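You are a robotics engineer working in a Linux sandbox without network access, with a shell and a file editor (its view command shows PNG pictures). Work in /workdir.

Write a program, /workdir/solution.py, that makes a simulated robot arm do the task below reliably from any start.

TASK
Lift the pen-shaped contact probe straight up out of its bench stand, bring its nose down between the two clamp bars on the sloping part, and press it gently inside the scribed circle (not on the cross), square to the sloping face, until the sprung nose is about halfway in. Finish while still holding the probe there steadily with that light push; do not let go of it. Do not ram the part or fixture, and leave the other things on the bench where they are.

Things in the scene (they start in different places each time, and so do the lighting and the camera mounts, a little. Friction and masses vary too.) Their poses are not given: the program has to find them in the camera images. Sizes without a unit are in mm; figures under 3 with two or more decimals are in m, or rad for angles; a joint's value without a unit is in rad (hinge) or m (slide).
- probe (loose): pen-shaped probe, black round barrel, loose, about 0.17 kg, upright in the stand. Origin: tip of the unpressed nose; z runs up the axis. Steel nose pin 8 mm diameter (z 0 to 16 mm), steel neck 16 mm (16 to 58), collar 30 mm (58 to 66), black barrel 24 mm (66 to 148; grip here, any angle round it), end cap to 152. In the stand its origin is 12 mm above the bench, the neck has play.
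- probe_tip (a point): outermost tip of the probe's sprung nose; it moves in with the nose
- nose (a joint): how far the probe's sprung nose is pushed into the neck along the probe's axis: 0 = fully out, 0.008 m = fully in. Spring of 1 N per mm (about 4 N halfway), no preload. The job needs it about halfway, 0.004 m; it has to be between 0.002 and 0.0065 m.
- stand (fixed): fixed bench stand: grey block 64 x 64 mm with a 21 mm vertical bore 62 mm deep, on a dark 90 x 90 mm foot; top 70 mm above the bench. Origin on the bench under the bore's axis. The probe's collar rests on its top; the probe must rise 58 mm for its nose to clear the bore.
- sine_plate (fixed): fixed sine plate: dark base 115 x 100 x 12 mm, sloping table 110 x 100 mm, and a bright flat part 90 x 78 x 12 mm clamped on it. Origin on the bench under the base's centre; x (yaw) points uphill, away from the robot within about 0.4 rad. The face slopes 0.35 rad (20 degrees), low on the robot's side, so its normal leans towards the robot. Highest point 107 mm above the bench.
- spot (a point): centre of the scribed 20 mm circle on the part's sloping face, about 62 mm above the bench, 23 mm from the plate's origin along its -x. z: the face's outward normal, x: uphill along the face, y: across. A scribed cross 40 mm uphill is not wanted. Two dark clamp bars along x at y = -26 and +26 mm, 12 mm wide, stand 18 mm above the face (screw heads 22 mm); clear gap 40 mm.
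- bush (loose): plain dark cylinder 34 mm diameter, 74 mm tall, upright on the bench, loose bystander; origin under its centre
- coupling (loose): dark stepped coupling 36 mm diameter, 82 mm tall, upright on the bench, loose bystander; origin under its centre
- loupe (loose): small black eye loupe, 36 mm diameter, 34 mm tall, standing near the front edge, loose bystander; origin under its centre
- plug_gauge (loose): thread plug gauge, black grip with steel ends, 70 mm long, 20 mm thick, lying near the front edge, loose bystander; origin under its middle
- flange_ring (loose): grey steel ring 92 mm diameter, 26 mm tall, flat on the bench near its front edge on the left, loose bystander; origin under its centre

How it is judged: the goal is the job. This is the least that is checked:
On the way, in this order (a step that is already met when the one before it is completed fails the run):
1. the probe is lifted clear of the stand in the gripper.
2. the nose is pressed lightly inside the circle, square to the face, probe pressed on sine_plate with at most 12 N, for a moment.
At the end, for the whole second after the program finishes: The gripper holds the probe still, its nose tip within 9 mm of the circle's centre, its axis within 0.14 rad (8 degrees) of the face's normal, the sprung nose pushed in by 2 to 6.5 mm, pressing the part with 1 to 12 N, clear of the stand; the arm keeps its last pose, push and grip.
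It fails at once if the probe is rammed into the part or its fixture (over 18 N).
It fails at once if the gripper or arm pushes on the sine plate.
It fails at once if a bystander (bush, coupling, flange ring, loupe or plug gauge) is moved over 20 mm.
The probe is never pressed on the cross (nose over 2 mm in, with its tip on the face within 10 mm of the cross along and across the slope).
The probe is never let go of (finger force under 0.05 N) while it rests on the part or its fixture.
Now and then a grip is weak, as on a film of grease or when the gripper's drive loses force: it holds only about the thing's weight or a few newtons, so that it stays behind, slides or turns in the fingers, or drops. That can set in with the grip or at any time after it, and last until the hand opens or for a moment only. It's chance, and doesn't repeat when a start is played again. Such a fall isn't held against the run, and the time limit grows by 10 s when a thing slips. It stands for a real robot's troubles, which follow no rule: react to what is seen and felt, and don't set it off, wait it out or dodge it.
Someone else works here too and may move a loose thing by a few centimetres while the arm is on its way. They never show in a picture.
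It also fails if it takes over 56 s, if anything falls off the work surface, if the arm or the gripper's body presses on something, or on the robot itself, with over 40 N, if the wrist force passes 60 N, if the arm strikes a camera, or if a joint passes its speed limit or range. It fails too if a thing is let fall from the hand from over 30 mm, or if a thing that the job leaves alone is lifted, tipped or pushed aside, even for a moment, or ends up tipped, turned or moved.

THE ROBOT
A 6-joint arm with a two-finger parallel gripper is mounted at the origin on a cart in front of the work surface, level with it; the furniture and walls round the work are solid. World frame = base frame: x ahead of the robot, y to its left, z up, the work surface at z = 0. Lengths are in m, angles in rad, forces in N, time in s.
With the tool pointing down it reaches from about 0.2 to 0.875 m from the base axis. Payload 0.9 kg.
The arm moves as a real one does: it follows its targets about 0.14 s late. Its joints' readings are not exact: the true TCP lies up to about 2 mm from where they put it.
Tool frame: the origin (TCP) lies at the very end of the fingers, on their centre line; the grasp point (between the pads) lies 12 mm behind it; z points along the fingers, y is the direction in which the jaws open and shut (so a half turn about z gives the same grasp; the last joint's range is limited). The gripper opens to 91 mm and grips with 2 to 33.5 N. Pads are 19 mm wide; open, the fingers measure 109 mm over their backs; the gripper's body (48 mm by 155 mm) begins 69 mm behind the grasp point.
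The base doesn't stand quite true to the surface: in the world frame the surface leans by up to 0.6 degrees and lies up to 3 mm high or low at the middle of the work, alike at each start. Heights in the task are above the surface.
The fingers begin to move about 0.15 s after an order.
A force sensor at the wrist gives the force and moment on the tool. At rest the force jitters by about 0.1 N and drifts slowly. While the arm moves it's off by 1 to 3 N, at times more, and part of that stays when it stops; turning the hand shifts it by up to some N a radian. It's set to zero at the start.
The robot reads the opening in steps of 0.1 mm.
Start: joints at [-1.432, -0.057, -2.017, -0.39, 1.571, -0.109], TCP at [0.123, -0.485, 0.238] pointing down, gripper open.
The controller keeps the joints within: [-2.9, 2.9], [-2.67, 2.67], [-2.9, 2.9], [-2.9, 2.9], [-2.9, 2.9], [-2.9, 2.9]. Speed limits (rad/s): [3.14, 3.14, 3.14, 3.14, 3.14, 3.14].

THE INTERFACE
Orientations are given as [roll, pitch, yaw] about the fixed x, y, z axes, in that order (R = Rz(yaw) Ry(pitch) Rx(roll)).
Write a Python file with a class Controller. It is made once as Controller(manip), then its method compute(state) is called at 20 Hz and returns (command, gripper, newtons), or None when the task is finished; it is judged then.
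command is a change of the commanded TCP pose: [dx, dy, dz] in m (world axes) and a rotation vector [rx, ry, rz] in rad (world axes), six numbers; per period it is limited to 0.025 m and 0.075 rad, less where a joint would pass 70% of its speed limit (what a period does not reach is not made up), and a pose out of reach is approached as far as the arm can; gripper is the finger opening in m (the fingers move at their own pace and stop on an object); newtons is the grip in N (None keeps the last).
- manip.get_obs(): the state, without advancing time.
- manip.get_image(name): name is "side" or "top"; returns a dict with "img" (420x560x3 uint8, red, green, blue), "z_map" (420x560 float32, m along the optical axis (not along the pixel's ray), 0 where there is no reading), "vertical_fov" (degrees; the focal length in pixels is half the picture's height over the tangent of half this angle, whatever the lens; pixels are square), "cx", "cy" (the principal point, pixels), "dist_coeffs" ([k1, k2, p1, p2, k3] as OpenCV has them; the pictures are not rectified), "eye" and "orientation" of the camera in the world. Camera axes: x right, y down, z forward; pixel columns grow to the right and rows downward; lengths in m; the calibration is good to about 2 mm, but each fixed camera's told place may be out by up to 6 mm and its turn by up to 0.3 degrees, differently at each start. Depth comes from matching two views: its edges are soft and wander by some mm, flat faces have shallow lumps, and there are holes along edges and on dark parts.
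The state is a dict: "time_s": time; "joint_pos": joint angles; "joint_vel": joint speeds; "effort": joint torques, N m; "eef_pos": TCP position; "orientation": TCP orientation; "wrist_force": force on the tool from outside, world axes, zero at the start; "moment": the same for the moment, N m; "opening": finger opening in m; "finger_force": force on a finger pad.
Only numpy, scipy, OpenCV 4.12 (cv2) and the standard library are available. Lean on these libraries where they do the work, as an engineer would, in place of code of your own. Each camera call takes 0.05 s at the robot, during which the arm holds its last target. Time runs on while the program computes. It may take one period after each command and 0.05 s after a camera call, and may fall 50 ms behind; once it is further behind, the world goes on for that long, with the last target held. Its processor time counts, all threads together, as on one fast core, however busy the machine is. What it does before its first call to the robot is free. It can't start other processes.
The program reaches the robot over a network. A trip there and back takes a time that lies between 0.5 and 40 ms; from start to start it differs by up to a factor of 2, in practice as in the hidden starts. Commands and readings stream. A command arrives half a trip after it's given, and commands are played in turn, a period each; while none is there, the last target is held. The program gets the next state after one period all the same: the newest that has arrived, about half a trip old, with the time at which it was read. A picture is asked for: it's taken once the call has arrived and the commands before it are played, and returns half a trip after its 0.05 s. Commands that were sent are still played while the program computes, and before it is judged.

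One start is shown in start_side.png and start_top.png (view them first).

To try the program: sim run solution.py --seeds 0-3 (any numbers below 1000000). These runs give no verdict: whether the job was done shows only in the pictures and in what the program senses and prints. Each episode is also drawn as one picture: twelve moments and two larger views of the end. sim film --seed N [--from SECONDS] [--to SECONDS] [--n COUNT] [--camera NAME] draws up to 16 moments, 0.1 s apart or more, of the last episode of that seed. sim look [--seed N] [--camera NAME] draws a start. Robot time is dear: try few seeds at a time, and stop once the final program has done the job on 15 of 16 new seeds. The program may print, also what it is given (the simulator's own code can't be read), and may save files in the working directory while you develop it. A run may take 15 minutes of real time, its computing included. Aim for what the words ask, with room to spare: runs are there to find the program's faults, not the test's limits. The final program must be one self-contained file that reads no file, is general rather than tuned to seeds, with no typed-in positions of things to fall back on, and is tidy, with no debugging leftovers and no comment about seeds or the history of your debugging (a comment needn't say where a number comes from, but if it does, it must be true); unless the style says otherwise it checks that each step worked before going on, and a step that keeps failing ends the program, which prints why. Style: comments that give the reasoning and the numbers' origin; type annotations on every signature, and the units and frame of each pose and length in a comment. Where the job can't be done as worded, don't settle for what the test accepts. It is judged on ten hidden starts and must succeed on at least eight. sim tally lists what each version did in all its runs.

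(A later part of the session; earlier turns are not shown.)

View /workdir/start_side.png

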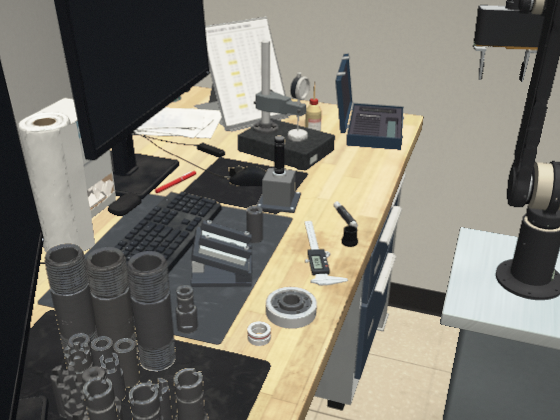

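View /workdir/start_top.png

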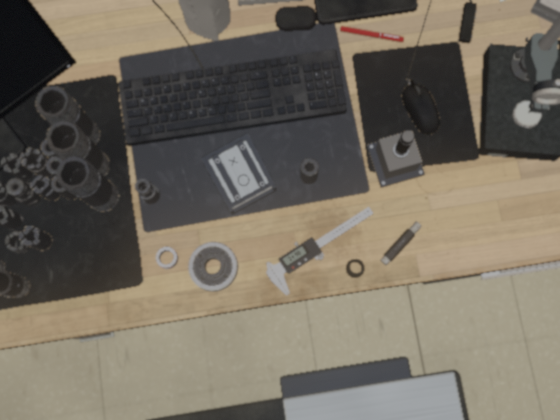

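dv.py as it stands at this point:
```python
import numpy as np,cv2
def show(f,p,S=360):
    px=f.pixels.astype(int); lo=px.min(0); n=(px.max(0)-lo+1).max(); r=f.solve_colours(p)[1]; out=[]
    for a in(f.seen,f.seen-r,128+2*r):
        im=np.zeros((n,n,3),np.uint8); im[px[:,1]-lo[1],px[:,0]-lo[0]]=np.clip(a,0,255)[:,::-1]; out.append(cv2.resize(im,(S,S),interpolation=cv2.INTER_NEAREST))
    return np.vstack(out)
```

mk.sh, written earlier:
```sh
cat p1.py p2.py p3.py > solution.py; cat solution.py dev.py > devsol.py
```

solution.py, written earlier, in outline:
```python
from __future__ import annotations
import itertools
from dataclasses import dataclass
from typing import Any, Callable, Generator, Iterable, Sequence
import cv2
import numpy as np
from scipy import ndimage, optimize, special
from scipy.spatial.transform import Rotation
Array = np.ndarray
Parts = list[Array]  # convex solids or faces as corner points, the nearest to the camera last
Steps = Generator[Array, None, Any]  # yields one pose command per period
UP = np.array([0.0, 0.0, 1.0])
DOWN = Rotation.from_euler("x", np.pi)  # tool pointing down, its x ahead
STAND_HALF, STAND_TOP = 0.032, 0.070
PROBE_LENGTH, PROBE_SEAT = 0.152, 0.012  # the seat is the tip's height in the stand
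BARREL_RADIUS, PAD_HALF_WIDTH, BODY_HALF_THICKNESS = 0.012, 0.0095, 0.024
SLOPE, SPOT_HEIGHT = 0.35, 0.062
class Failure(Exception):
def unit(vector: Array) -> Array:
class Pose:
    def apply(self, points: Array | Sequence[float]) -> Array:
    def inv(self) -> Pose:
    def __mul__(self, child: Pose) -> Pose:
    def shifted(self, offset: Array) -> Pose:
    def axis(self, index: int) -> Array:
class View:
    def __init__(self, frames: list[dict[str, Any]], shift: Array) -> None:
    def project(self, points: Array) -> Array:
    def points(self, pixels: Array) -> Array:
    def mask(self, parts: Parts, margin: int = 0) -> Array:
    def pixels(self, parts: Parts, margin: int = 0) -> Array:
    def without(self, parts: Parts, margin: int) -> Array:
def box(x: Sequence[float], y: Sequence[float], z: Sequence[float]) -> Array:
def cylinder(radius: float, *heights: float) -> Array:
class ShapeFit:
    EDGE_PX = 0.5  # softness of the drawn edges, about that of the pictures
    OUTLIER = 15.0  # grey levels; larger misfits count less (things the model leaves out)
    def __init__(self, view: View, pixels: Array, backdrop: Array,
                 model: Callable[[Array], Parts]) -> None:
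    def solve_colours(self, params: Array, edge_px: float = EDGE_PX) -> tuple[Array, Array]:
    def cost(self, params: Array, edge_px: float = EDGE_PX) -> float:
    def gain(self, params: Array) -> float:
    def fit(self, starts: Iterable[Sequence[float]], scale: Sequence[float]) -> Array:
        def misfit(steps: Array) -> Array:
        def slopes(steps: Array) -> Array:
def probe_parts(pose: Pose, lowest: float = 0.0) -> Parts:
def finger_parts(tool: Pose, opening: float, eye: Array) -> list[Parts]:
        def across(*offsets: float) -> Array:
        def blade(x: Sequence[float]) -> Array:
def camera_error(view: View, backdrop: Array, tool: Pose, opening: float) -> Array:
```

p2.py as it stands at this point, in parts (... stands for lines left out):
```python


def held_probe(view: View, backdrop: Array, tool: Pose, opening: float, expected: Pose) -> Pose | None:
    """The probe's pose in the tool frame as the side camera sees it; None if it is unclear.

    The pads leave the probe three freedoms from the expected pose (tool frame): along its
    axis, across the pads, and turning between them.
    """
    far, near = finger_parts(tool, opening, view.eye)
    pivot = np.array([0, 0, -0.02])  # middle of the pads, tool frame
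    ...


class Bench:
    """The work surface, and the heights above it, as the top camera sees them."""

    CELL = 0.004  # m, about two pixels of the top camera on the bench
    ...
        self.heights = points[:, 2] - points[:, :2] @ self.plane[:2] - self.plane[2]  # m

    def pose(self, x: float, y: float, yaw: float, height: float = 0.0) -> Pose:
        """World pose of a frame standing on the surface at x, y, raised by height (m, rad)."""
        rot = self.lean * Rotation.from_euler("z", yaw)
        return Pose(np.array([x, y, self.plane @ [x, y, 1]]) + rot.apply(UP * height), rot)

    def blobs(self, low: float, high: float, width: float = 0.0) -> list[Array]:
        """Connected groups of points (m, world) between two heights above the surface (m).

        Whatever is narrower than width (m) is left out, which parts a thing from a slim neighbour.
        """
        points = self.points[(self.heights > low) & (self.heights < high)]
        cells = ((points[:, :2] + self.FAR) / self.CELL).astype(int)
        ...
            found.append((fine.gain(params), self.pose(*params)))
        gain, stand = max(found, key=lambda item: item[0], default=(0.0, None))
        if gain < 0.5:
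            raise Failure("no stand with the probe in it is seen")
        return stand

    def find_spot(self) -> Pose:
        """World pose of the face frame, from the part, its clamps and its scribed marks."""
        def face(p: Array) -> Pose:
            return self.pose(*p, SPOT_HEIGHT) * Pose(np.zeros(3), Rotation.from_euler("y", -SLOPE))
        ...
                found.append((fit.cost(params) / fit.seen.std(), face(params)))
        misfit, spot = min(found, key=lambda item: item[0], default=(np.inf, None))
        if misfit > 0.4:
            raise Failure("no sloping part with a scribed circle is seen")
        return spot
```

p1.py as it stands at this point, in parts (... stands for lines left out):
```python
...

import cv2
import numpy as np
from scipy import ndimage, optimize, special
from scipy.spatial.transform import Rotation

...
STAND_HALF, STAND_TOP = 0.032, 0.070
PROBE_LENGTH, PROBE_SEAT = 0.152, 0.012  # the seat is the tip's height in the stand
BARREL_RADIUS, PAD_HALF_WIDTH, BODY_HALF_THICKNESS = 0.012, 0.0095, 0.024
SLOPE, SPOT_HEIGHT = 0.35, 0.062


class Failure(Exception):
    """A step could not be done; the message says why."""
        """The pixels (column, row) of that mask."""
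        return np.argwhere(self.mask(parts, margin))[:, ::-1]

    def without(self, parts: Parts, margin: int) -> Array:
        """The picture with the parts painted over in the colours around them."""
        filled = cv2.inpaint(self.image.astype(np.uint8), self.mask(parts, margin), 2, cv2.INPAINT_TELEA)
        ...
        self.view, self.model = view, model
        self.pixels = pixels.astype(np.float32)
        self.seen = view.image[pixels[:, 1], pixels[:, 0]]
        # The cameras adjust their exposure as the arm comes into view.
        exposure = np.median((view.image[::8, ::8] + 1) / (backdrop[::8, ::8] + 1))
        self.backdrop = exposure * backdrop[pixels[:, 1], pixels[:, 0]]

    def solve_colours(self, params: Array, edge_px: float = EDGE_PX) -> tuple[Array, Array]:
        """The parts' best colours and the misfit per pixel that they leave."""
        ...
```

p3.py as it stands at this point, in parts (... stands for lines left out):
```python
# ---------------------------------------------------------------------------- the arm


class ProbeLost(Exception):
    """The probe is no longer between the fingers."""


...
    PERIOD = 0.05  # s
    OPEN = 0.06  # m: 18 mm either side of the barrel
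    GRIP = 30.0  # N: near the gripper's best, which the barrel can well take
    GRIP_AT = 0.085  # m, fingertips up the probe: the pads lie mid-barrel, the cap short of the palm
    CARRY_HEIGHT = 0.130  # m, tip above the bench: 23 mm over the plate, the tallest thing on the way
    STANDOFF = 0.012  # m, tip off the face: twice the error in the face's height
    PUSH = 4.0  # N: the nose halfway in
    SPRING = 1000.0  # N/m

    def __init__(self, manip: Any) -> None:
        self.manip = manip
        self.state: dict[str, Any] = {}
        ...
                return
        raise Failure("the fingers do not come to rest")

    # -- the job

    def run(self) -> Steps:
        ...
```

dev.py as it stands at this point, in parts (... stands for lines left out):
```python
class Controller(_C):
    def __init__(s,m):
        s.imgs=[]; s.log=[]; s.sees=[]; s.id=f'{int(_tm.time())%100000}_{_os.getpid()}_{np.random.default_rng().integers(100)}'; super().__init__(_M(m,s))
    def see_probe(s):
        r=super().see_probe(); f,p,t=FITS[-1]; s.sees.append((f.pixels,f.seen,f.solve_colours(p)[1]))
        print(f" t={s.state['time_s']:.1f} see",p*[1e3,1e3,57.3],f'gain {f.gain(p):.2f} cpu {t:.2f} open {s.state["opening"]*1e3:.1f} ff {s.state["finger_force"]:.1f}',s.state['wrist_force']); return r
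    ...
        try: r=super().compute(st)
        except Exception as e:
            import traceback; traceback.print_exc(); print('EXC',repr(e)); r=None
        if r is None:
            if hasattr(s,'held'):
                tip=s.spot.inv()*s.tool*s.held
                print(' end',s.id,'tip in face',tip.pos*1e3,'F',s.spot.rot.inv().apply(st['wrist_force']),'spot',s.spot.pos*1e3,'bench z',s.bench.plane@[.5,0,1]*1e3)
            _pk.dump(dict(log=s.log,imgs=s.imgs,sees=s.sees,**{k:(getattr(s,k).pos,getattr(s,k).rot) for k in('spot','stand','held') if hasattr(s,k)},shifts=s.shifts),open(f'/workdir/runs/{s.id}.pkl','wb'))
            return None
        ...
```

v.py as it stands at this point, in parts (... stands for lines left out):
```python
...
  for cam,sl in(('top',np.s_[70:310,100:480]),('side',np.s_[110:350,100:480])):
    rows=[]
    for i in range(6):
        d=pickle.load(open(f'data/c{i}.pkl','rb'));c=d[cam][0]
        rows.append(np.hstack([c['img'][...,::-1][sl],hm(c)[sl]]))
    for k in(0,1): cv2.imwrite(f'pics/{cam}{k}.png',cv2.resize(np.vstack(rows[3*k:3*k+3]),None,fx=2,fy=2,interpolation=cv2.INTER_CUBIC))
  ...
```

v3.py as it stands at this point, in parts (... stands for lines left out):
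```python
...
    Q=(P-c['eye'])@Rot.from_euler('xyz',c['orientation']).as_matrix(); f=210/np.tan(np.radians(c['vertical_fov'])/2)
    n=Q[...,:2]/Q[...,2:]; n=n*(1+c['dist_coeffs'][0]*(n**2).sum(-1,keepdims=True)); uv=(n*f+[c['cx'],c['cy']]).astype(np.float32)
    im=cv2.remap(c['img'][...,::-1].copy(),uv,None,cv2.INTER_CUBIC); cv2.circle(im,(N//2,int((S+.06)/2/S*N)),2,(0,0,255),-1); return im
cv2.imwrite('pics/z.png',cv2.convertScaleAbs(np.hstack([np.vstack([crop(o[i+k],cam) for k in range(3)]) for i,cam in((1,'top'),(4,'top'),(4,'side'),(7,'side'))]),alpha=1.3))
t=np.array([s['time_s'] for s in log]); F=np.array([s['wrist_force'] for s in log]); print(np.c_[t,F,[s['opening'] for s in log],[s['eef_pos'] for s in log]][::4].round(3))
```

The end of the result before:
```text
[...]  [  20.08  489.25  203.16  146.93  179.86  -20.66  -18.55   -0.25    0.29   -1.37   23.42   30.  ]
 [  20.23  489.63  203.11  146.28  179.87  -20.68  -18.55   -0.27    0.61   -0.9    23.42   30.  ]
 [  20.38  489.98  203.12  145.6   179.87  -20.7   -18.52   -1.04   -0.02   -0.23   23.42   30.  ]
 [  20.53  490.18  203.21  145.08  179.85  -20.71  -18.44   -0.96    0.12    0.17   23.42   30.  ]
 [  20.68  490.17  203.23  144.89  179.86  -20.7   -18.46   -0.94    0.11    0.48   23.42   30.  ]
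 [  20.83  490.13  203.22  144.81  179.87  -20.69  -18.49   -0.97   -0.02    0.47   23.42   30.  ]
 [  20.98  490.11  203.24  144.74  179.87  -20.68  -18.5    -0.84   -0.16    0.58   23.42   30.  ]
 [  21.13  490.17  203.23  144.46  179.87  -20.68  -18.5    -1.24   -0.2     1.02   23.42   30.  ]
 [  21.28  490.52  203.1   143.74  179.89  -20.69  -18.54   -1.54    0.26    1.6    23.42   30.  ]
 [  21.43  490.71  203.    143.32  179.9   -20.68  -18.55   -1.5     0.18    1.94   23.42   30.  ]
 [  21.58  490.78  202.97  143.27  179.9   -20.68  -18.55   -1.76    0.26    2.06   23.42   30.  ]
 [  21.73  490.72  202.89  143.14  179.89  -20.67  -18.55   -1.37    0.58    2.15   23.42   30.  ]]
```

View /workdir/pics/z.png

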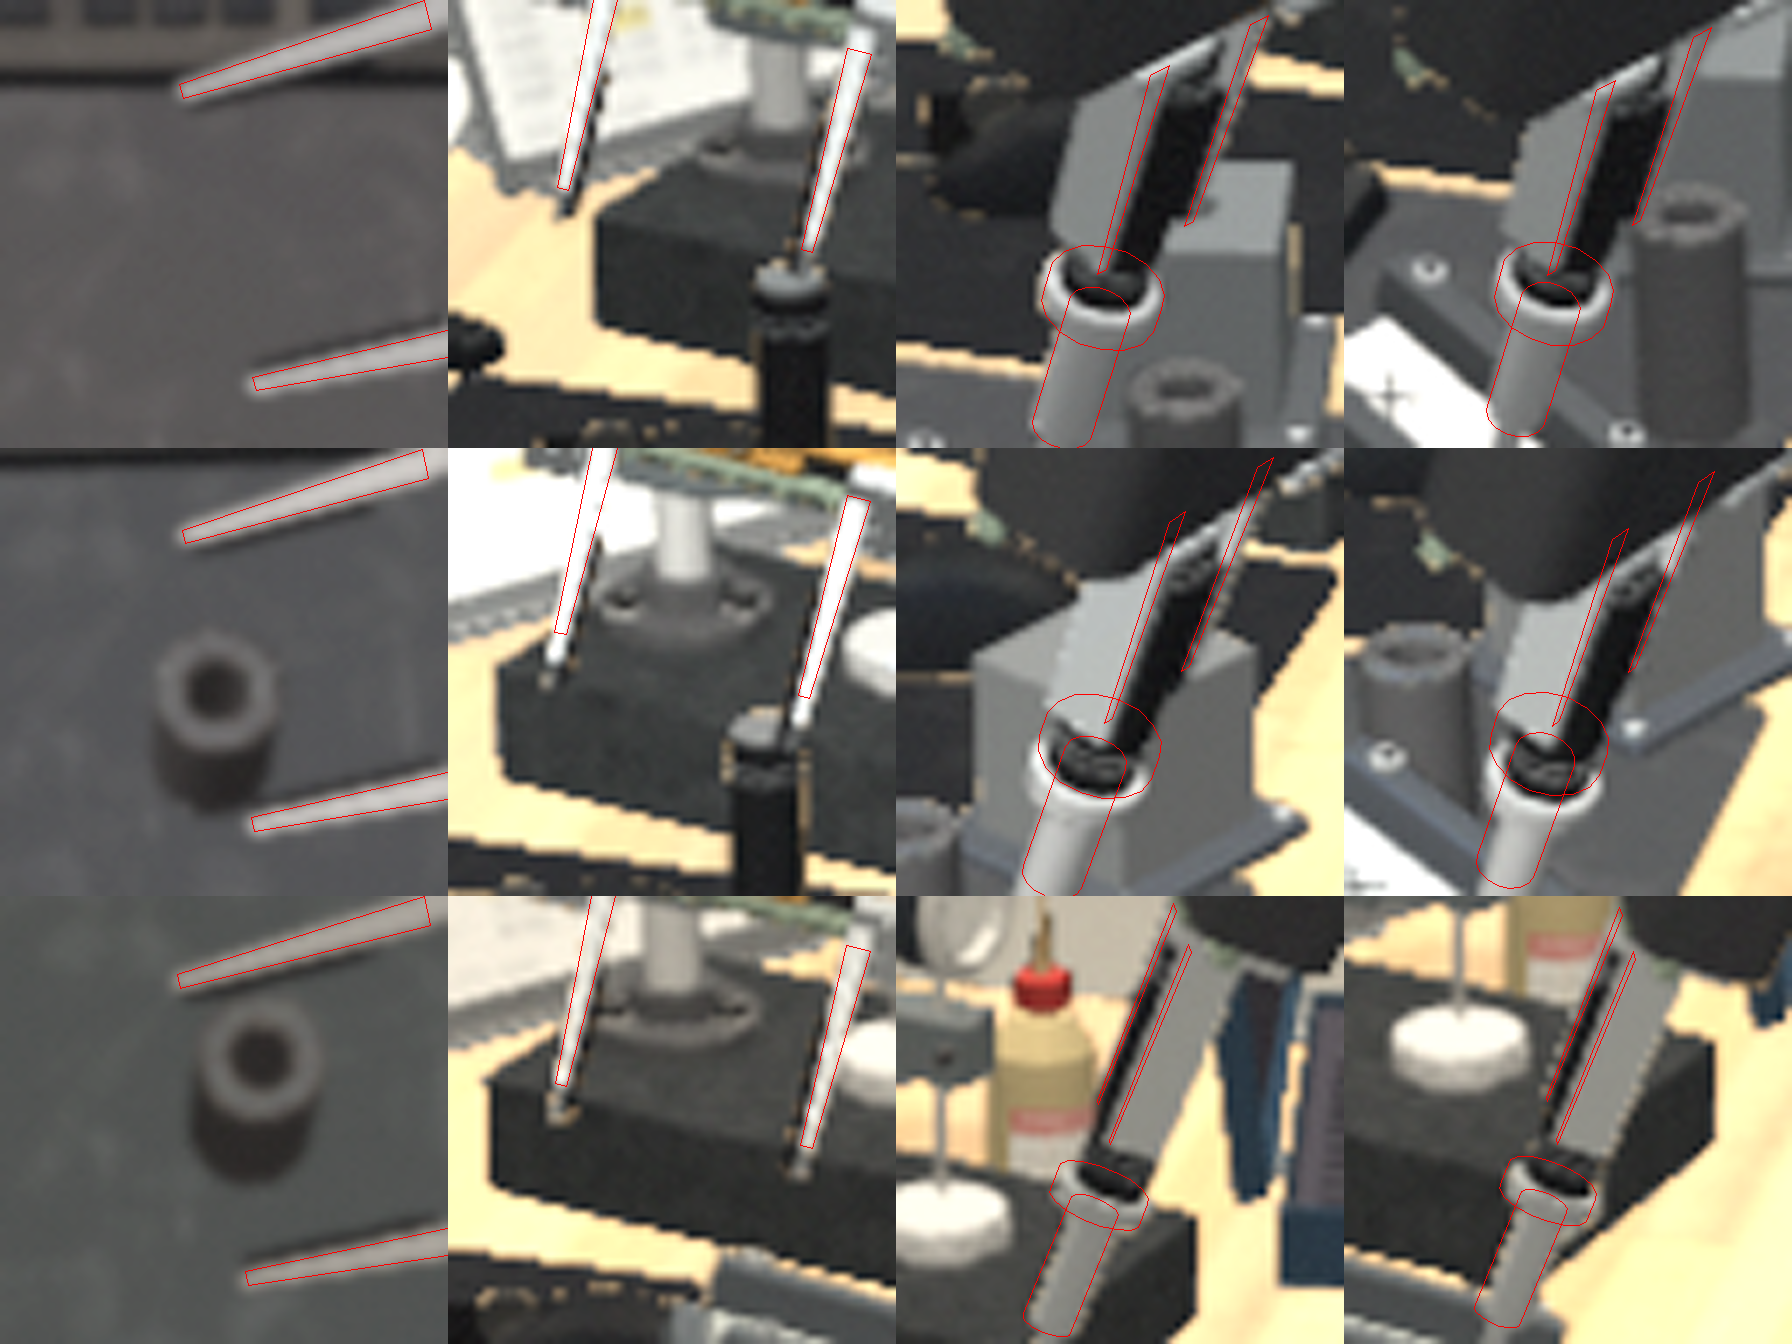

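```bash
cd /workdir; python3 - <<'E'
import pickle,numpy as np
from scipy.spatial.transform import Rotation as R
o,log=pickle.load(open('d2/e0.pkl','rb'))
A=[];b=[]
for s in log:
    q=s['joint_pos']; r=np.array([np.cos(q[0]),np.sin(q[0]),0]); t=np.array([-r[1],r[0],0]); z=np.array([0,0,1.]); a=[q[1],q[1]-q[2],q[1]-q[2]+q[3]]
    A.append(np.c_[z,t,*[np.sin(x)*r+np.cos(x)*z for x in a],R.from_euler('xyz',s['orientation']).as_matrix()[:,2]]); b.append(s['eef_pos'])
x,res,*_=np.linalg.lstsq(np.vstack(A),np.concatenate(b),rcond=None); print(x,res)
E
cat > p2.py <<'E'


# ---------------------------------------------------------------------------- the scene


def probe_parts(pose: Pose, lowest: float = 0.0) -> Parts:
    """The probe at a world pose, from the height lowest (m, probe frame) up, seen from above."""
    sections = [(0.004, 0.0, 0.016), (0.008, 0.016, 0.058), (0.015, 0.058, 0.066),
                (0.015, 0.066), (BARREL_RADIUS, 0.066, PROBE_LENGTH), (0.011, PROBE_LENGTH)]
    return [pose.apply(cylinder(*section)) for section in sections if section[1] >= lowest]


def stand_parts(pose: Pose, eye: Array) -> Parts:
    """The stand's block at a world pose, with the probe in it, as seen from eye (m, world)."""
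    half, tall = [-STAND_HALF, STAND_HALF], [0.008, STAND_TOP]  # the foot is left out
    near = np.sign(pose.inv().apply(eye)) * STAND_HALF
    faces = [box([near[0]], half, tall), box(half, [near[1]], tall), box(half, half, [STAND_TOP])]
    seated = pose.shifted(pose.axis(2) * PROBE_SEAT)
    return [pose.apply(face) for face in faces] + probe_parts(seated, lowest=0.058)


def finger_parts(tool: Pose, opening: float, eye: Array) -> tuple[Parts, Parts]:
    """The fingers at a world pose, opening (m) apart: the one far from eye (m), and the near one.

    Sizes are fitted to pictures of the hand: a black pad 3 mm thick and 40 mm long, on a
    15 mm wide blade that thickens from 3 mm at its tip to 7 mm at its root.
    """
    eye = tool.inv().apply(eye)

    def finger(side: float) -> Parts:
        def across(*offsets: float) -> Array:
            return side * (opening / 2 + np.array(offsets))

        def blade(*x: float) -> Array:
            return np.vstack([box(x, across(0.003, 0.0062), [0]),
                              box(x, across(0.003, 0.0098), [-0.066])])

        pad = box([-PAD_HALF_WIDTH, PAD_HALF_WIDTH], across(0, 0.003), [-0.0018, -0.040])
        solid, edge = blade(-0.0075, 0.0075), blade(0.0075 * np.sign(eye[0]))
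        from_behind = side * eye[1] > 0.1
        return [tool.apply(part) for part in ([pad, solid] if from_behind else [solid, pad]) + [edge]]

    return finger(-np.sign(eye[1])), finger(np.sign(eye[1]))


def fit_alone(view: View, model: Callable[[Array], Parts], starts: Array,
              scale: Sequence[float]) -> tuple[Array, float]:
    """Fit a thing whose backdrop was never seen; returns the parameters and the fit's gain.

    The backdrop is guessed from around all the starts, then again from around the first fit.
    """
    for _ in range(2):
        outline = [np.vstack(parts) for parts in zip(*map(model, starts))]
        fit = ShapeFit(view, view.pixels(outline, 2), view.without(outline, 2), model)
        starts = fit.fit(starts, scale)[None]
    return starts[0], fit.gain(starts[0])


def error_from_hand(view: View, backdrop: Array, tool: Pose, opening: float) -> Array:
    """Shift (m, world) of a camera that puts the hand it sees where the arm says it is.

    Over the small work area a wrong turn of the camera looks like a wrong place, so one
    shift takes up both.
    """
    sight = unit(tool.pos - view.eye)
    across = np.linalg.svd(sight[None])[2][1:]
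    far, near = finger_parts(tool, opening, view.eye)
    half = opening / 2 + 0.028
    pixels = view.pixels([tool.apply(box([0], [-half, half], [-0.038, 0.030]))])
    fit = ShapeFit(view, pixels, backdrop, lambda p: [part + p @ across for part in far + near])
    # 6 mm of place, 0.3 degrees at 1.3 m and the arm's own 2 mm make 15 mm at the worst.
    params = fit.fit(itertools.product(np.arange(-0.015, 0.016, 0.003), repeat=2), [0.002, 0.002])

    # The fingers are too thin for depth; the error along the sight comes from the body's flank.
    seen, slant = tool.shifted(params @ across), tool.axis(0) @ sight
    flank = -np.sign(slant) * BODY_HALF_THICKNESS
    points = view.points(view.pixels([seen.apply(box([flank], [-0.055, 0.055], [-0.135, -0.1]))]))
    along = np.nanmedian(flank - seen.inv().apply(points)[:, 0]) / slant
    shift = along * sight - params @ across
    if not (fit.gain(params) > 0.35 and np.linalg.norm(shift) < 0.022):
        raise Failure("the hand is not recognised in the top picture")
    return shift


def error_from_stand(view: View, stand: Pose) -> Array:
    """Shift (m, world) of a camera that puts the stand and probe it sees at stand (world)."""
    across = np.linalg.svd((stand.pos - view.eye)[None])[2][1:]
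    parts = stand_parts(stand, view.eye)
    starts = np.array(list(itertools.product(np.arange(-0.016, 0.017, 0.004), repeat=2)))
    params, gain = fit_alone(view, lambda p: [part + p @ across for part in parts], starts, [0.002] * 2)
    if gain < 0.3:
        raise Failure("the stand is not recognised in the side picture")
    return -params @ across


def held_probe(view: View, backdrop: Array, tool: Pose, opening: float, expected: Pose) -> Pose | None:
    """The probe's pose in the tool frame as the side camera sees it; None if it is unclear.

    From the expected pose (tool frame) the pads leave the probe three freedoms: across the
    pads, along its own axis, and turning between them.
    """
    far, near = finger_parts(tool, opening, view.eye)
    pivot = np.array([0, 0, -0.02])  # middle of the pads, m, tool frame

    def in_hand(p: Array) -> Pose:
        turn = Rotation.from_euler("y", p[2])
        slid = expected.shifted(expected.rot.apply([p[0], 0, p[1]]))
        return Pose(pivot - turn.apply(pivot), turn) * slid

    # From where the end cap leaves the pads to where the collar meets the fingertips.
    gripped_at = expected.inv().pos[2]
    out, deep = gripped_at - PROBE_LENGTH, gripped_at - 0.066
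    starts = box([0], np.arange(out, deep, 0.004), np.arange(-0.3, 0.31, 0.1))
    region = np.vstack([in_hand(p).apply(box([-0.02, 0.02], [0], [-0.01, 0.07]))
                        for p in box([0], [out, 0], [-0.3, 0, 0.3])] + [box([-0.02, 0.02], [0], [-0.015])])
    fit = ShapeFit(view, view.pixels([tool.apply(region)]), backdrop,
                   lambda p: far + probe_parts(tool * in_hand(p)) + near)
    params = fit.fit(starts, [0.002, 0.002, 0.03])
    return in_hand(params) if fit.gain(params) > 0.3 else None


class Bench:
    """The work surface, and the heights above it, as the top camera sees them."""

    CELL = 0.004  # m, about two pixels of the top camera on the bench
    NEAR, FAR = 0.25, 0.80  # m from the base: where the arm works well, pointing down

    def __init__(self, view: View) -> None:
        self.view = view
        points = view.points(np.argwhere(np.isfinite(view.depth))[:, ::-1])
        reach = np.hypot(points[:, 0], points[:, 1])
        points = points[(points[:, 0] > self.NEAR) & (reach < self.FAR) & (points[:, 2] > -0.03)]
        # Camera error, offset and lean together leave the surface within 20 mm of z = 0.
        low = points[points[:, 2] < 0.02][::20]
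        design = np.c_[low[:, :2], np.ones(len(low))]
        self.plane = optimize.least_squares(lambda p: design @ p - low[:, 2], np.zeros(3),
                                            loss="cauchy", f_scale=0.002).x  # z = ax + by + c
        self.lean = Rotation.from_rotvec([self.plane[1], -self.plane[0], 0])
        self.points, self.heights = points, self.height(points)

    def height(self, points: Array) -> Array:
        """Heights (m) of world points above the surface."""
        return points[..., 2] - points[..., :2] @ self.plane[:2] - self.plane[2]

    def pose(self, x: float, y: float, yaw: float, height: float = 0.0) -> Pose:
        """World pose of a frame standing on the surface at x, y, raised by height (m, rad)."""
        rot = self.lean * Rotation.from_euler("z", yaw)
        return Pose(np.array([x, y, self.plane @ [x, y, 1]]) + rot.apply(UP * height), rot)

    def blobs(self, low: float, high: float, width: float = 0.0) -> list[Array]:
        """Connected groups of points (m, world) between two heights above the surface (m).

        Whatever is narrower than width (m) is left out, which parts a thing from a slim neighbour.
        """
        points = self.points[(self.heights > low) & (self.heights < high)]
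        cells = ((points[:, :2] + self.FAR) / self.CELL).astype(int)
        grid = np.zeros((int(2 * self.FAR / self.CELL) + 1,) * 2, np.uint8)
        grid[cells[:, 0], cells[:, 1]] = 1
        grid = cv2.morphologyEx(grid, cv2.MORPH_CLOSE, np.ones((3, 3), np.uint8))
        disc = cv2.getStructuringElement(cv2.MORPH_ELLIPSE, (int(width / self.CELL) | 1,) * 2)
        labels = cv2.connectedComponents(cv2.morphologyEx(grid, cv2.MORPH_OPEN, disc))[1]
        labels = labels[cells[:, 0], cells[:, 1]]
        return [points[labels == n] for n in np.flatnonzero(np.bincount(labels) >= 20) if n]

    def upright_probes(self) -> list[Array]:
        """Places (m, world) with something slim of the seated probe's height on a 70 mm block."""
        places = []
        for blob in self.blobs(0.14, 0.19):  # the end cap stands 164 mm above the bench
            centre = np.median(blob, axis=0)
            distance = np.linalg.norm(self.points[:, :2] - centre[:2], axis=1)
            ring = self.heights[(distance > 0.02) & (distance < 0.03)]
            if (len(ring) > 50 and abs(np.median(ring) - STAND_TOP) < 0.012
                    and self.heights[distance < 0.03].max() < 0.19):
                places.append(centre)
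        return places

    def find_stand(self) -> Pose:
        """World pose of the stand's origin, from the edges of its block and of the probe."""
        found = [fit_alone(self.view, lambda p: stand_parts(self.pose(*p), self.view.eye),
                           box([x], [y], np.arange(0, np.pi / 2, 0.13)), [0.002, 0.002, 0.05])
                 for x, y, _ in self.upright_probes()]
        params, gain = max(found, key=lambda item: item[1], default=(None, 0.0))
        if gain < 0.5:
            raise Failure("no stand with the probe in it is seen")
        return self.pose(*params)

    def find_spot(self) -> Pose:
        """World pose of the face frame, from the part, its clamps and its scribed marks."""
        def face(p: Array) -> Pose:
            return self.pose(*p, SPOT_HEIGHT) * Pose(np.zeros(3), Rotation.from_euler("y", -SLOPE))

        # Face frame: table, part, ring (two discs), cross (two strokes), clamp bars. The
        # circle lies 20 mm downhill of the part's middle, the cross 20 mm uphill.
        length, stroke = [-0.025, 0.065], box([-0.008, 0.008], [-0.0006, 0.0006], [0])
        shapes = [box([-0.1, 0.1], [-0.1, 0.1], [0]), box(length, [-0.039, 0.039], [0]),
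                  cylinder(0.0106, 0), cylinder(0.0094, 0)]
        shapes += [Rotation.from_euler("z", s * np.pi / 4).apply(stroke) + [0.04, 0, 0] for s in (-1, 1)]
        shapes += [box(length, [s * 0.020, s * 0.032], [0, 0.018]) for s in (-1, 1)]
        table = box([-0.031, 0.071], [-0.046, 0.046], [0])

        found = []
        for blob in self.blobs(0.04, 0.115, width=0.045):
            centre, size, angle = cv2.minAreaRect(blob[:, :2].astype(np.float32))
            if min(size) < 0.085 or max(size) > 0.18:  # the table is 110 x 100 mm
                continue
            yaw = (np.radians(angle) + np.pi / 4) % (np.pi / 2) - np.pi / 4  # uphill is away
            params = np.array([centre[0] - 0.023 * np.cos(yaw), centre[1] - 0.023 * np.sin(yaw), yaw])
            starts = params + box([-0.01, 0, 0.01], np.arange(-0.012, 0.013, 0.004), [-0.15, 0, 0.15])
            for _ in range(2):  # the second time on a patch that lies wholly on the table
                fit = ShapeFit(self.view, self.view.pixels([face(params).apply(table)]), self.view.image,
                               lambda p: [face(p).apply(shape) for shape in shapes])
                params = fit.fit(starts, [0.002, 0.002, 0.04])
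                starts = [params]
            _, part, line, inside = fit.solve_colours(params)[0].mean(axis=1)[:4]
            if line < 0.88 * min(part, inside):  # there is a dark ring on a bright face
                found.append((fit.cost(params) / fit.seen.std(), face(params)))
        misfit, spot = min(found, key=lambda item: item[0], default=(np.inf, None))
        if misfit > 0.4:
            raise Failure("no sloping part with a scribed circle is seen")
        return spot

    def find_fallen(self, before: View, backdrop: Array) -> Pose:
        """World pose (x up) of the probe where it lies, from what differs from the first view."""
        view = self.view
        flat = np.array([0.013, 0.03])  # on the bench: the barrel's height (m), the nose's rise (rad)

        def lying(p: Array, rest: Array) -> Pose:
            # p: x, y of the barrel's balance point and the yaw of the nose.
            barrel = self.pose(*p, rest[0]) * Pose(np.zeros(3), Rotation.from_euler("y", -np.pi / 2 - rest[1]))
            return barrel.shifted(-barrel.axis(2) * BALANCE)

        changed = np.abs(view.image - view.exposed_alike(backdrop)).max(axis=2) > 20
        changed |= cv2.medianBlur(np.nan_to_num(before.depth - view.depth).astype(np.float32), 5) > 0.012
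        arm = ndimage.binary_dilation(before.depth - view.depth > 0.15, iterations=8)
        labels, count = ndimage.label(ndimage.binary_closing(ndimage.binary_opening(changed & ~arm), iterations=2))
        found = []
        for label in np.flatnonzero(np.bincount(labels.ravel()) > 100)[1:]:
            pixels = np.argwhere(labels == label)[:, ::-1]
            points = view.points(pixels)
            points = points[np.isfinite(points[:, 0])]
            if len(points) < 40 or not -0.01 < np.median(self.height(points)) < 0.12:
                continue
            centre = points[:, :2].mean(axis=0)
            along = np.linalg.svd(points[:, :2] - centre, full_matrices=False)[2][0]
            starts = [(*(centre + d * way), np.arctan2(way[1], way[0]) + turn) for way in (along, -along)
                      for d in np.arange(-0.07, 0.021, 0.01) for turn in (-0.12, 0, 0.12)]
            rest = flat
            patch = view.pixels([part for start in starts[1::3] for part in probe_parts(lying(start, rest))], 6)
            for _ in range(2):
                fit = ShapeFit(view, patch, backdrop, lambda p: probe_parts(lying(p, rest)))
                params = fit.fit(starts, [0.002, 0.002, 0.03])
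                # It may have come to rest on something: read the barrel's crest at both ends.
                pose = lying(params, rest)
                crests = [view.points(view.pixels([pose.apply(box([BARREL_RADIUS], [0], [z - 0.008, z + 0.008]))], 1))
                          for z in (BALANCE - 0.02, BALANCE + 0.035)]
                front, back = (np.nanmedian(self.height(crest)) - BARREL_RADIUS for crest in crests)
                if not max(front, back) > flat[0] + 0.006:
                    break
                rest = np.array([front + (back - front) * 20 / 55, np.arctan2(front - back, 0.055)])
                starts = [params]
            explained = (np.abs(fit.seen - fit.backdrop).mean() - fit.cost(params)) * len(patch)
            colours = fit.solve_colours(params)[0].mean(axis=1)
            if colours[1] > 2 * colours[4]:  # a steel neck on a black barrel
                found.append((explained, pose))
        if not found:
            raise Failure("the probe was lost and is not seen on the bench")
        return max(found, key=lambda item: item[0])[1]

    def has_room(self, tool: Pose, opening: float, probe: Pose) -> bool:
        """Whether the hand can come straight down to tool, beside the probe (both in the world)."""
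        local = probe.inv().apply(self.points)
        off_axis = np.hypot(np.hypot(local[:, 0], local[:, 1]), local[:, 2] - local[:, 2].clip(0, PROBE_LENGTH))
        others = self.points[(self.heights > 0.01) & (off_axis > 0.021)]  # edges smear by some mm
        fingers = box([-0.01, 0, 0.01], [s * (opening / 2 + d) for s in (-1, 1) for d in (0, 0.008)],
                      np.arange(0, -0.081, -0.008))
        body = box([-0.024, -0.012, 0, 0.012, 0.024], np.linspace(-0.078, 0.078, 14), np.arange(-0.078, -0.17, -0.012))
        hand = tool.apply(np.vstack([fingers, body]))
        below = spatial.KDTree(others[:, :2]).query_ball_point(hand[:, :2], 0.008)
        return all(np.count_nonzero(others[near, 2] > point[2] - 0.004) < 4 for point, near in zip(hand, below))
E
python3 - <<'E'
s=open('/workdir/p1.py').read()
s=s.replace('''        # The cameras adjust their exposure as the arm comes into view.
        exposure = np.median((view.image[::8, ::8] + 1) / (backdrop[::8, ::8] + 1))
        self.backdrop = exposure * backdrop[pixels[:, 1], pixels[:, 0]]
''','''        self.backdrop = view.exposed_alike(backdrop)[pixels[:, 1], pixels[:, 0]]
''')
s=s.replace('''    def without(''','''    def exposed_alike(self, other: Array) -> Array:
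        """An earlier picture scaled to this one's exposure, which changes as the arm comes by."""
        return other * np.median((self.image[::8, ::8] + 1) / (other[::8, ::8] + 1))

    def without(''')
s=s.replace("optimize, special","optimize, spatial, special")
s=s.replace("SLOPE, SPOT_HEIGHT = 0.35, 0.062\n","SLOPE, SPOT_HEIGHT = 0.35, 0.062\nBALANCE = 0.1  # m up the probe: about its centre of mass, as the barrel is most of it\n")
open('/workdir/p1.py','w').write(s)

s=open('/workdir/p3.py').read()
s=s[:s.index("    # -- the job")]
s=s.replace("GRIP_AT = 0.085","GRIP_AT = 0.080").replace("CARRY_HEIGHT = 0.130  # m, tip above the bench: 23 mm","CARRY_HEIGHT = 0.140  # m, tip above the bench: 33 mm")
s=s.replace('''class ProbeLost(Exception):
    """The probe is no longer between the fingers."""''','''class ProbeLost(Exception):
    """The probe is not between the fingers."""''')
s=s.replace('''    SPRING = 1000.0  # N/m
''','''    SPRING = 1000.0  # N/m
    TRIES = 4
''')
s+='''    def check_held(self) -> bool:
        """Look at the probe in the hand; if it has slipped, note its new pose and return False."""
        seen = held_probe(self.look("side"), self.backdrops["side"], self.tool,
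                          self.state["opening"], self.held)
        if seen is None:
            print("The side camera does not make out the probe; going by the grip and the wrist force.")
            return True
        # The camera is good to 2 mm or so at the tip; a smaller change is not believed.
        change = self.held.inv() * seen
        if np.linalg.norm(change.pos) < 0.004 and change.rot.magnitude() < 0.06:
            return True
        print(f"The probe has slipped: its tip by {1000 * np.linalg.norm(change.pos):.0f} mm.")
        self.held = seen
        return False

    # -- the job

    def run(self) -> Steps:
        """The whole job."""
        self.target = self.tool  # the commanded TCP pose, world
        yield from self.survey()
        fallen = None
        for _ in range(self.TRIES):
            try:
                yield from self.take_from_stand() if fallen is None else self.pick_up(fallen)
                yield from self.press_on_spot()
                return
            except ProbeLost:
                print("The probe is not in the hand; looking for it.")
                fallen = yield from self.search()
        raise Failure("the probe is lost again and again")

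    def survey(self) -> Steps:
        """Find the stand and the circle, and bring the cameras into line with the arm."""
        top, side = self.look("top", 4), self.look("side", 2)
        bench = Bench(top)
        stand, spot = bench.find_stand(), bench.find_spot()

        # Show the hand over the middle of the work, 66 mm above the standing probe. Leaning
        # sideways uncovers the fingers and, unlike leaning ahead, keeps the forearm high.
        place = (stand.pos + spot.pos) / 2 * [1, 1, 0] + UP * 0.23
        along = Rotation.from_euler("x", 0.95).apply(-UP)
        jaws = unit(np.cross(place - top.eye, along))  # square to the line of sight
        rot = min((Rotation.from_matrix(np.c_[np.cross(y, along), y, along]) for y in (jaws, -jaws)),
                  key=lambda r: (r * self.tool.rot.inv()).magnitude())
        # The way in arches over the things at the end of the bench.
        yield from self.travel(Pose((self.tool.pos + place) / 2 * [1, 1, 0] + UP * 0.29, self.tool.rot), 0.35)
        yield from self.travel(Pose(place, rot), 0.35)
        yield from self.settle()
        shift = error_from_hand(self.look("top", 2), top.image, self.tool, self.state["opening"])

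        # What was found moves with the top camera; the side camera is made to agree with it.
        stand, self.spot = stand.shifted(shift), spot.shifted(shift)
        self.shifts = {"top": shift, "side": error_from_stand(side, stand)}
        top.eye, side.eye = top.eye + shift, side.eye + self.shifts["side"]
        self.bench = Bench(top)
        # With the jaws across the slope, the side camera sees all that the probe can do in them.
        self.seated = self.bench.pose(*stand.pos[:2], self.spot.rot.as_euler("xyz")[2], PROBE_SEAT)
        self.backdrops = {name: view.without(probe_parts(self.seated, lowest=0.058), 2)
                          for name, view in (("top", top), ("side", side))}

    def close_on_probe(self) -> Steps:
        """Close the fingers; returns whether they press with at least half the ordered force."""
        yield from self.set_fingers(0.0)
        if not self.gripping():
            raise ProbeLost
        self.holding = True
        return self.state["finger_force"] > self.GRIP / 2

    def release(self, opening: float) -> Steps:
        """Let go of the probe, opening to the given width (m)."""
        self.holding = False
        yield from self.set_fingers(opening)

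    def take_from_stand(self) -> Steps:
        """Grip the barrel from above and lift it straight out; if it slips, set it back and regrip."""
        held = Pose(UP * self.GRIP_AT, DOWN).inv()  # the probe, tool frame
        grasp, up = self.seated * held.inv(), self.seated.axis(2)
        yield from self.travel(grasp.shifted(up * 0.1))  # fingertips 28 mm over the end cap
        for _ in range(self.TRIES):
            self.held = held
            yield from self.travel(grasp, 0.1)
            if (yield from self.close_on_probe()):
                yield from self.travel(grasp.shifted(up * (self.CARRY_HEIGHT - PROBE_SEAT)), 0.1)
                if self.check_held() and self.state["finger_force"] > self.GRIP / 2:
                    return
                # Back down the same line, to leave the collar 3 mm above its seat.
                slid = self.held.pos[2] - held.pos[2]
                yield from self.move(grasp.shifted(up * (slid + 0.003)), 0.04, guard=5.0)
            print("The grip is weak; gripping again.")
            yield from self.release(self.OPEN)
        raise Failure("the grip on the probe does not hold")

    def search(self) -> Steps:
        """Clear the top camera's view; returns the fallen probe's world pose, None if it is seated."""
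        yield from self.release(self.OPEN)
        height = max(self.target.pos[2], 0.23)  # m: the fingers pass over a standing probe
        yield from self.travel(Pose(self.target.pos * [1, 1, 0] + UP * height, self.target.rot))
        # Right under the camera the hand hides only the bench's front edge.
        aside = np.array([self.bench.view.eye[0], -0.2, height])
        yield from self.travel(Pose(aside, DOWN), 0.35)
        view = self.look("top", 4)
        for _ in range(8):  # a round probe may still be rolling
            yield from self.wait(0.3)
            earlier, view = view, self.look("top", 4)
            if np.count_nonzero(np.abs(view.image - earlier.image).max(axis=2) > 25) < 20:
                break
        self.scene = Bench(view)
        if any(np.linalg.norm((top - self.seated.pos)[:2]) < 0.015 for top in self.scene.upright_probes()):
            return None
        return self.scene.find_fallen(self.bench.view, self.backdrops["top"])

    def plan_pick(self, probe: Pose, opening: float) -> tuple[Pose, Pose]:
        """A free grasp of the lying probe (world pose): the TCP's world pose, the probe's tool pose.

        The hand leans over the end cap, so that later it need not lie flat to hold the probe
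        square to the face. angle is that between the fingers and the nose; its sign tells
        which side of the hand the nose is on.
        """
        nose = -probe.axis(2)
        towards_base = nose[:2] @ unit(probe.pos[:2]) < np.cos(2.3)  # beyond the last joint's range
        angles = (-0.8, -0.95) if towards_base else (0.95, 0.8, 1.15)
        for roll, angle, place in itertools.product((0, 0.3, -0.3, 0.55, -0.55), angles,
                                                    (BALANCE, BALANCE - 0.012, BALANCE + 0.02)):
            # The pads' lowest corner reaches 9 mm past the axis, 4 mm short of the bench.
            depth = (0.009 - PAD_HALF_WIDTH * np.cos(angle)) / abs(np.sin(angle))
            held = Pose(-UP * depth, Rotation.from_euler("y", angle)) * Pose(UP * place, DOWN).inv()
            rolled = Pose(probe.pos, probe.rot * Rotation.from_euler("z", roll + np.pi * towards_base))
            grasp = rolled * held.inv()
            grasp = grasp.shifted(UP * opening / 2 * abs(np.sin(roll)))  # spare the lower finger
            if self.scene.has_room(grasp, opening, probe):
                return grasp, held
        raise Failure("the fallen probe lies where the hand cannot get at it")

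    def pick_up(self, probe: Pose) -> Steps:
        """Pick up the probe from where it lies (world pose) and lift it clear of everything."""
        self.opening = 0.042  # m: 9 mm either side of the barrel
        grasp, self.held = self.plan_pick(probe, self.opening)
        above = grasp.shifted(UP * (self.CARRY_HEIGHT + 0.05 - grasp.pos[2]))
        yield from self.travel(above, 0.3)
        yield from self.travel(grasp.shifted(UP * 0.025), 0.15)
        if not (yield from self.move(grasp, 0.015, guard=3.0)):
            yield from self.travel(self.tool.shifted(UP * 0.002))  # the fingers touched the bench
        yield from self.close_on_probe()
        yield from self.travel(above, 0.15)

    def tool_for(self, gap: float) -> Pose:
        """The TCP's world pose with the probe square over the circle, its tip gap (m) off the face."""
        return self.spot.shifted(self.spot.axis(2) * gap) * self.held.inv()

    def press_on_spot(self) -> Steps:
        """Carry the probe over, come down square between the clamps and set the push."""
        normal = self.spot.axis(2)
        hover = (self.CARRY_HEIGHT - SPOT_HEIGHT) / normal[2]  # m along the normal
        yield from self.travel(self.tool_for(hover), 0.2)
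        self.check_held()
        for _ in range(self.TRIES):
            yield from self.travel(self.tool_for(0.045), 0.08)  # still well above the screw heads
            self.check_held()
            yield from self.travel(self.tool_for(0.045), 0.08)
            free = yield from self.wait(0.2)
            # Slow enough for the nose's 8 mm of travel to take up a touch that comes early.
            if not (yield from self.move(self.tool_for(self.STANDOFF), 0.02, guard=2.5)):
                continue
            if not self.check_held():
                continue
            zero = yield from self.wait(0.5)  # N, world: weight and the sensor's offset
            if (zero - free) @ normal < 1.0 and (yield from self.push(zero)):
                return
        yield from self.travel(self.tool_for(0.045), 0.08)
        raise Failure("the nose cannot be brought to rest on the circle")

    def push(self, zero: Array) -> Steps:
        """Press the nose halfway in; zero is the wrist force in free air (N, world).

        Returns whether the push stays steady with the probe still square on the circle.
        """
        normal = self.spot.axis(2)
        # A weak grip lets the probe slide back until its cap meets the palm or its collar the
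        # fingers; the hand may follow it that far, and 6 mm more for the face's uncertain height.
        slack = self.held.inv().pos[2] - 0.066
        deepest = self.tool_for(-self.PUSH / self.SPRING - slack - 0.006).pos @ normal
        for _ in range(2 * self.TRIES):
            push = (self.state["wrist_force"] - zero) @ normal
            while push < self.PUSH - 0.7:  # the arm's lag brings the rest
                if self.target.pos @ normal < deepest:
                    return False
                speed = np.clip(0.002 * (self.PUSH - push), 0.002, 0.006)  # m/s
                yield from self.step(-normal * speed * self.PERIOD)
                push = (self.state["wrist_force"] - zero) @ normal
            yield from self.wait(0.4)
            if not self.check_held():
                probe = self.spot.inv() * self.tool * self.held  # face frame
                if np.linalg.norm(probe.pos[:2]) > 0.005 or probe.axis(2)[2] < np.cos(0.07):
                    return False
            first = ((yield from self.wait(0.4)) - zero) @ normal
            push = ((yield from self.wait(0.4)) - zero) @ normal
            if abs(push - self.PUSH) < 0.5 and abs(push - first) < 0.25:
                print(f"Holding the nose on the circle with {push:.1f} N.")
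                return True
            yield from self.travel(self.target.shifted(normal * (push - self.PUSH) / self.SPRING), 0.005)
        return False
'''
open('/workdir/p3.py','w').write(s)

s=open('/workdir/dev.py').read()
a=s.index("    def see_probe"); b=s.index("    def hack")
s=s[:a]+'''    def check_held(s):
        h=s.held; r=super().check_held(); f,p,t=FITS[-1]; s.sees.append((f.pixels,f.seen,f.solve_colours(p)[1]))
        print(f" t={s.state['time_s']:.1f} see",p*[1e3,1e3,57.3],f'tip {(p[0]+p[2]*.1)*1e3:.1f} gain {f.gain(p):.2f} open {s.state["opening"]*1e3:.1f} ff {s.state["finger_force"]:.1f}',s.state['wrist_force']); return r
    def survey(s):
        yield from super().survey()
        for f,p,t in (FITS[-3],FITS[-1]): s.sees.append((f.pixels,f.seen,f.solve_colours(p)[1]))
        print(f" t={s.state['time_s']:.1f} cal",*[v*1e3 for k,v in s.shifts.items()],[round(f.gain(p),2) for f,p,t in (FITS[1],FITS[-3],FITS[-1])])
    def search(s):
        r=yield from super().search()
        if r is not None:
            f,p,t=FITS[-1]; s.sees.append((f.pixels,f.seen,f.solve_colours(p)[1])); print(f" t={s.state['time_s']:.1f} fallen",r.apply([0,0,.1])*1e3,-r.axis(2))
        return r
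'''+s[b:]
s=s.replace("        if r is None:\n            if hasattr","        if r is None:\n            print(' id',s.id,'min ff',min([x['finger_force'] for x,y in zip(s.log[6:],s.log) if y['finger_force']>29] or [0]))\n            if hasattr").replace("' end',s.id,","' end',")
open('/workdir/dev.py','w').write(s)
E
sh mk.sh; cat > t4.py <<'E'
from solution import *
import pickle,glob,time
from dv import show
np.set_printoptions(suppress=True,precision=2,linewidth=150)
F=[];_f=ShapeFit.fit
def f(s,a,b): p=_f(s,a,b);F.append((s,p));return p
ShapeFit.fit=f; ims=[]
for i in range(6):
    d=pickle.load(open(f'data/c{i}.pkl','rb')); b=Bench(View(d['top'],np.zeros(3))); s=b.find_stand(); g=F[-1][0].gain(F[-1][1]); t=time.time()
    print(s.pos*1e3,g,error_from_stand(View(d['side'],np.zeros(3)),s)*1e3,F[-1][0].gain(F[-1][1]),time.time()-t); ims.append(show(*F[-1],S=280))
    sp=b.find_spot(); f0,p=F[-1]
    fr=ShapeFit(b.view,b.view.pixels([sp.apply(cylinder(.013,0))]),b.view.image,lambda p:[sp.apply(q+[*p,0]) for q in(cylinder(.05,0),cylinder(.0106,0),cylinder(.0094,0))]); print('  ring offset',fr.fit([(0,0)],[.002]*2)*1e3)
cv2.imwrite('pics/z.png',np.hstack(ims))
E
python3 t4.py
```

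View /workdir/pics/z.png

```text
[0.20725 0.0545  0.40085 0.39553 0.154   0.21876] [8.84686177e-29]
[564.31 -79.88   7.55] 0.857526593271454 [-2.62 -7.13 10.77] 0.8168699783205251 0.11321496963500977
  ring offset [1.87 0.07]
[530.9  174.4    0.54] 0.8848078014373753 [-1.34  0.51 -1.42] 0.8538217616607711 0.1283724308013916
  ring offset [ 1.53 -0.17]
[552.68 243.58  -1.8 ] 0.8700743634947862 [-0.34  3.7  -4.85] 0.8053798703727065 0.12763667106628418
  ring offset [ 1.45 -0.3 ]
[576.66 -67.51   4.51] 0.8668616622592741 [ 4.64 -4.92 11.39] 0.7874830454457639 0.11407780647277832
  ring offset [ 1.38 -0.1 ]
[573.97 223.96  -0.19] 0.8883655617126814 [-0.61 -1.63  1.78] 0.8149946166607681 0.1413583755493164
  ring offset [ 1.75 -0.16]
[ 554.09 -105.44    2.78] 0.8792844277082239 [-6.3  -2.13  0.21] 0.7861779027963451 0.11394190788269043
  ring offset [1.62 0.06]
```

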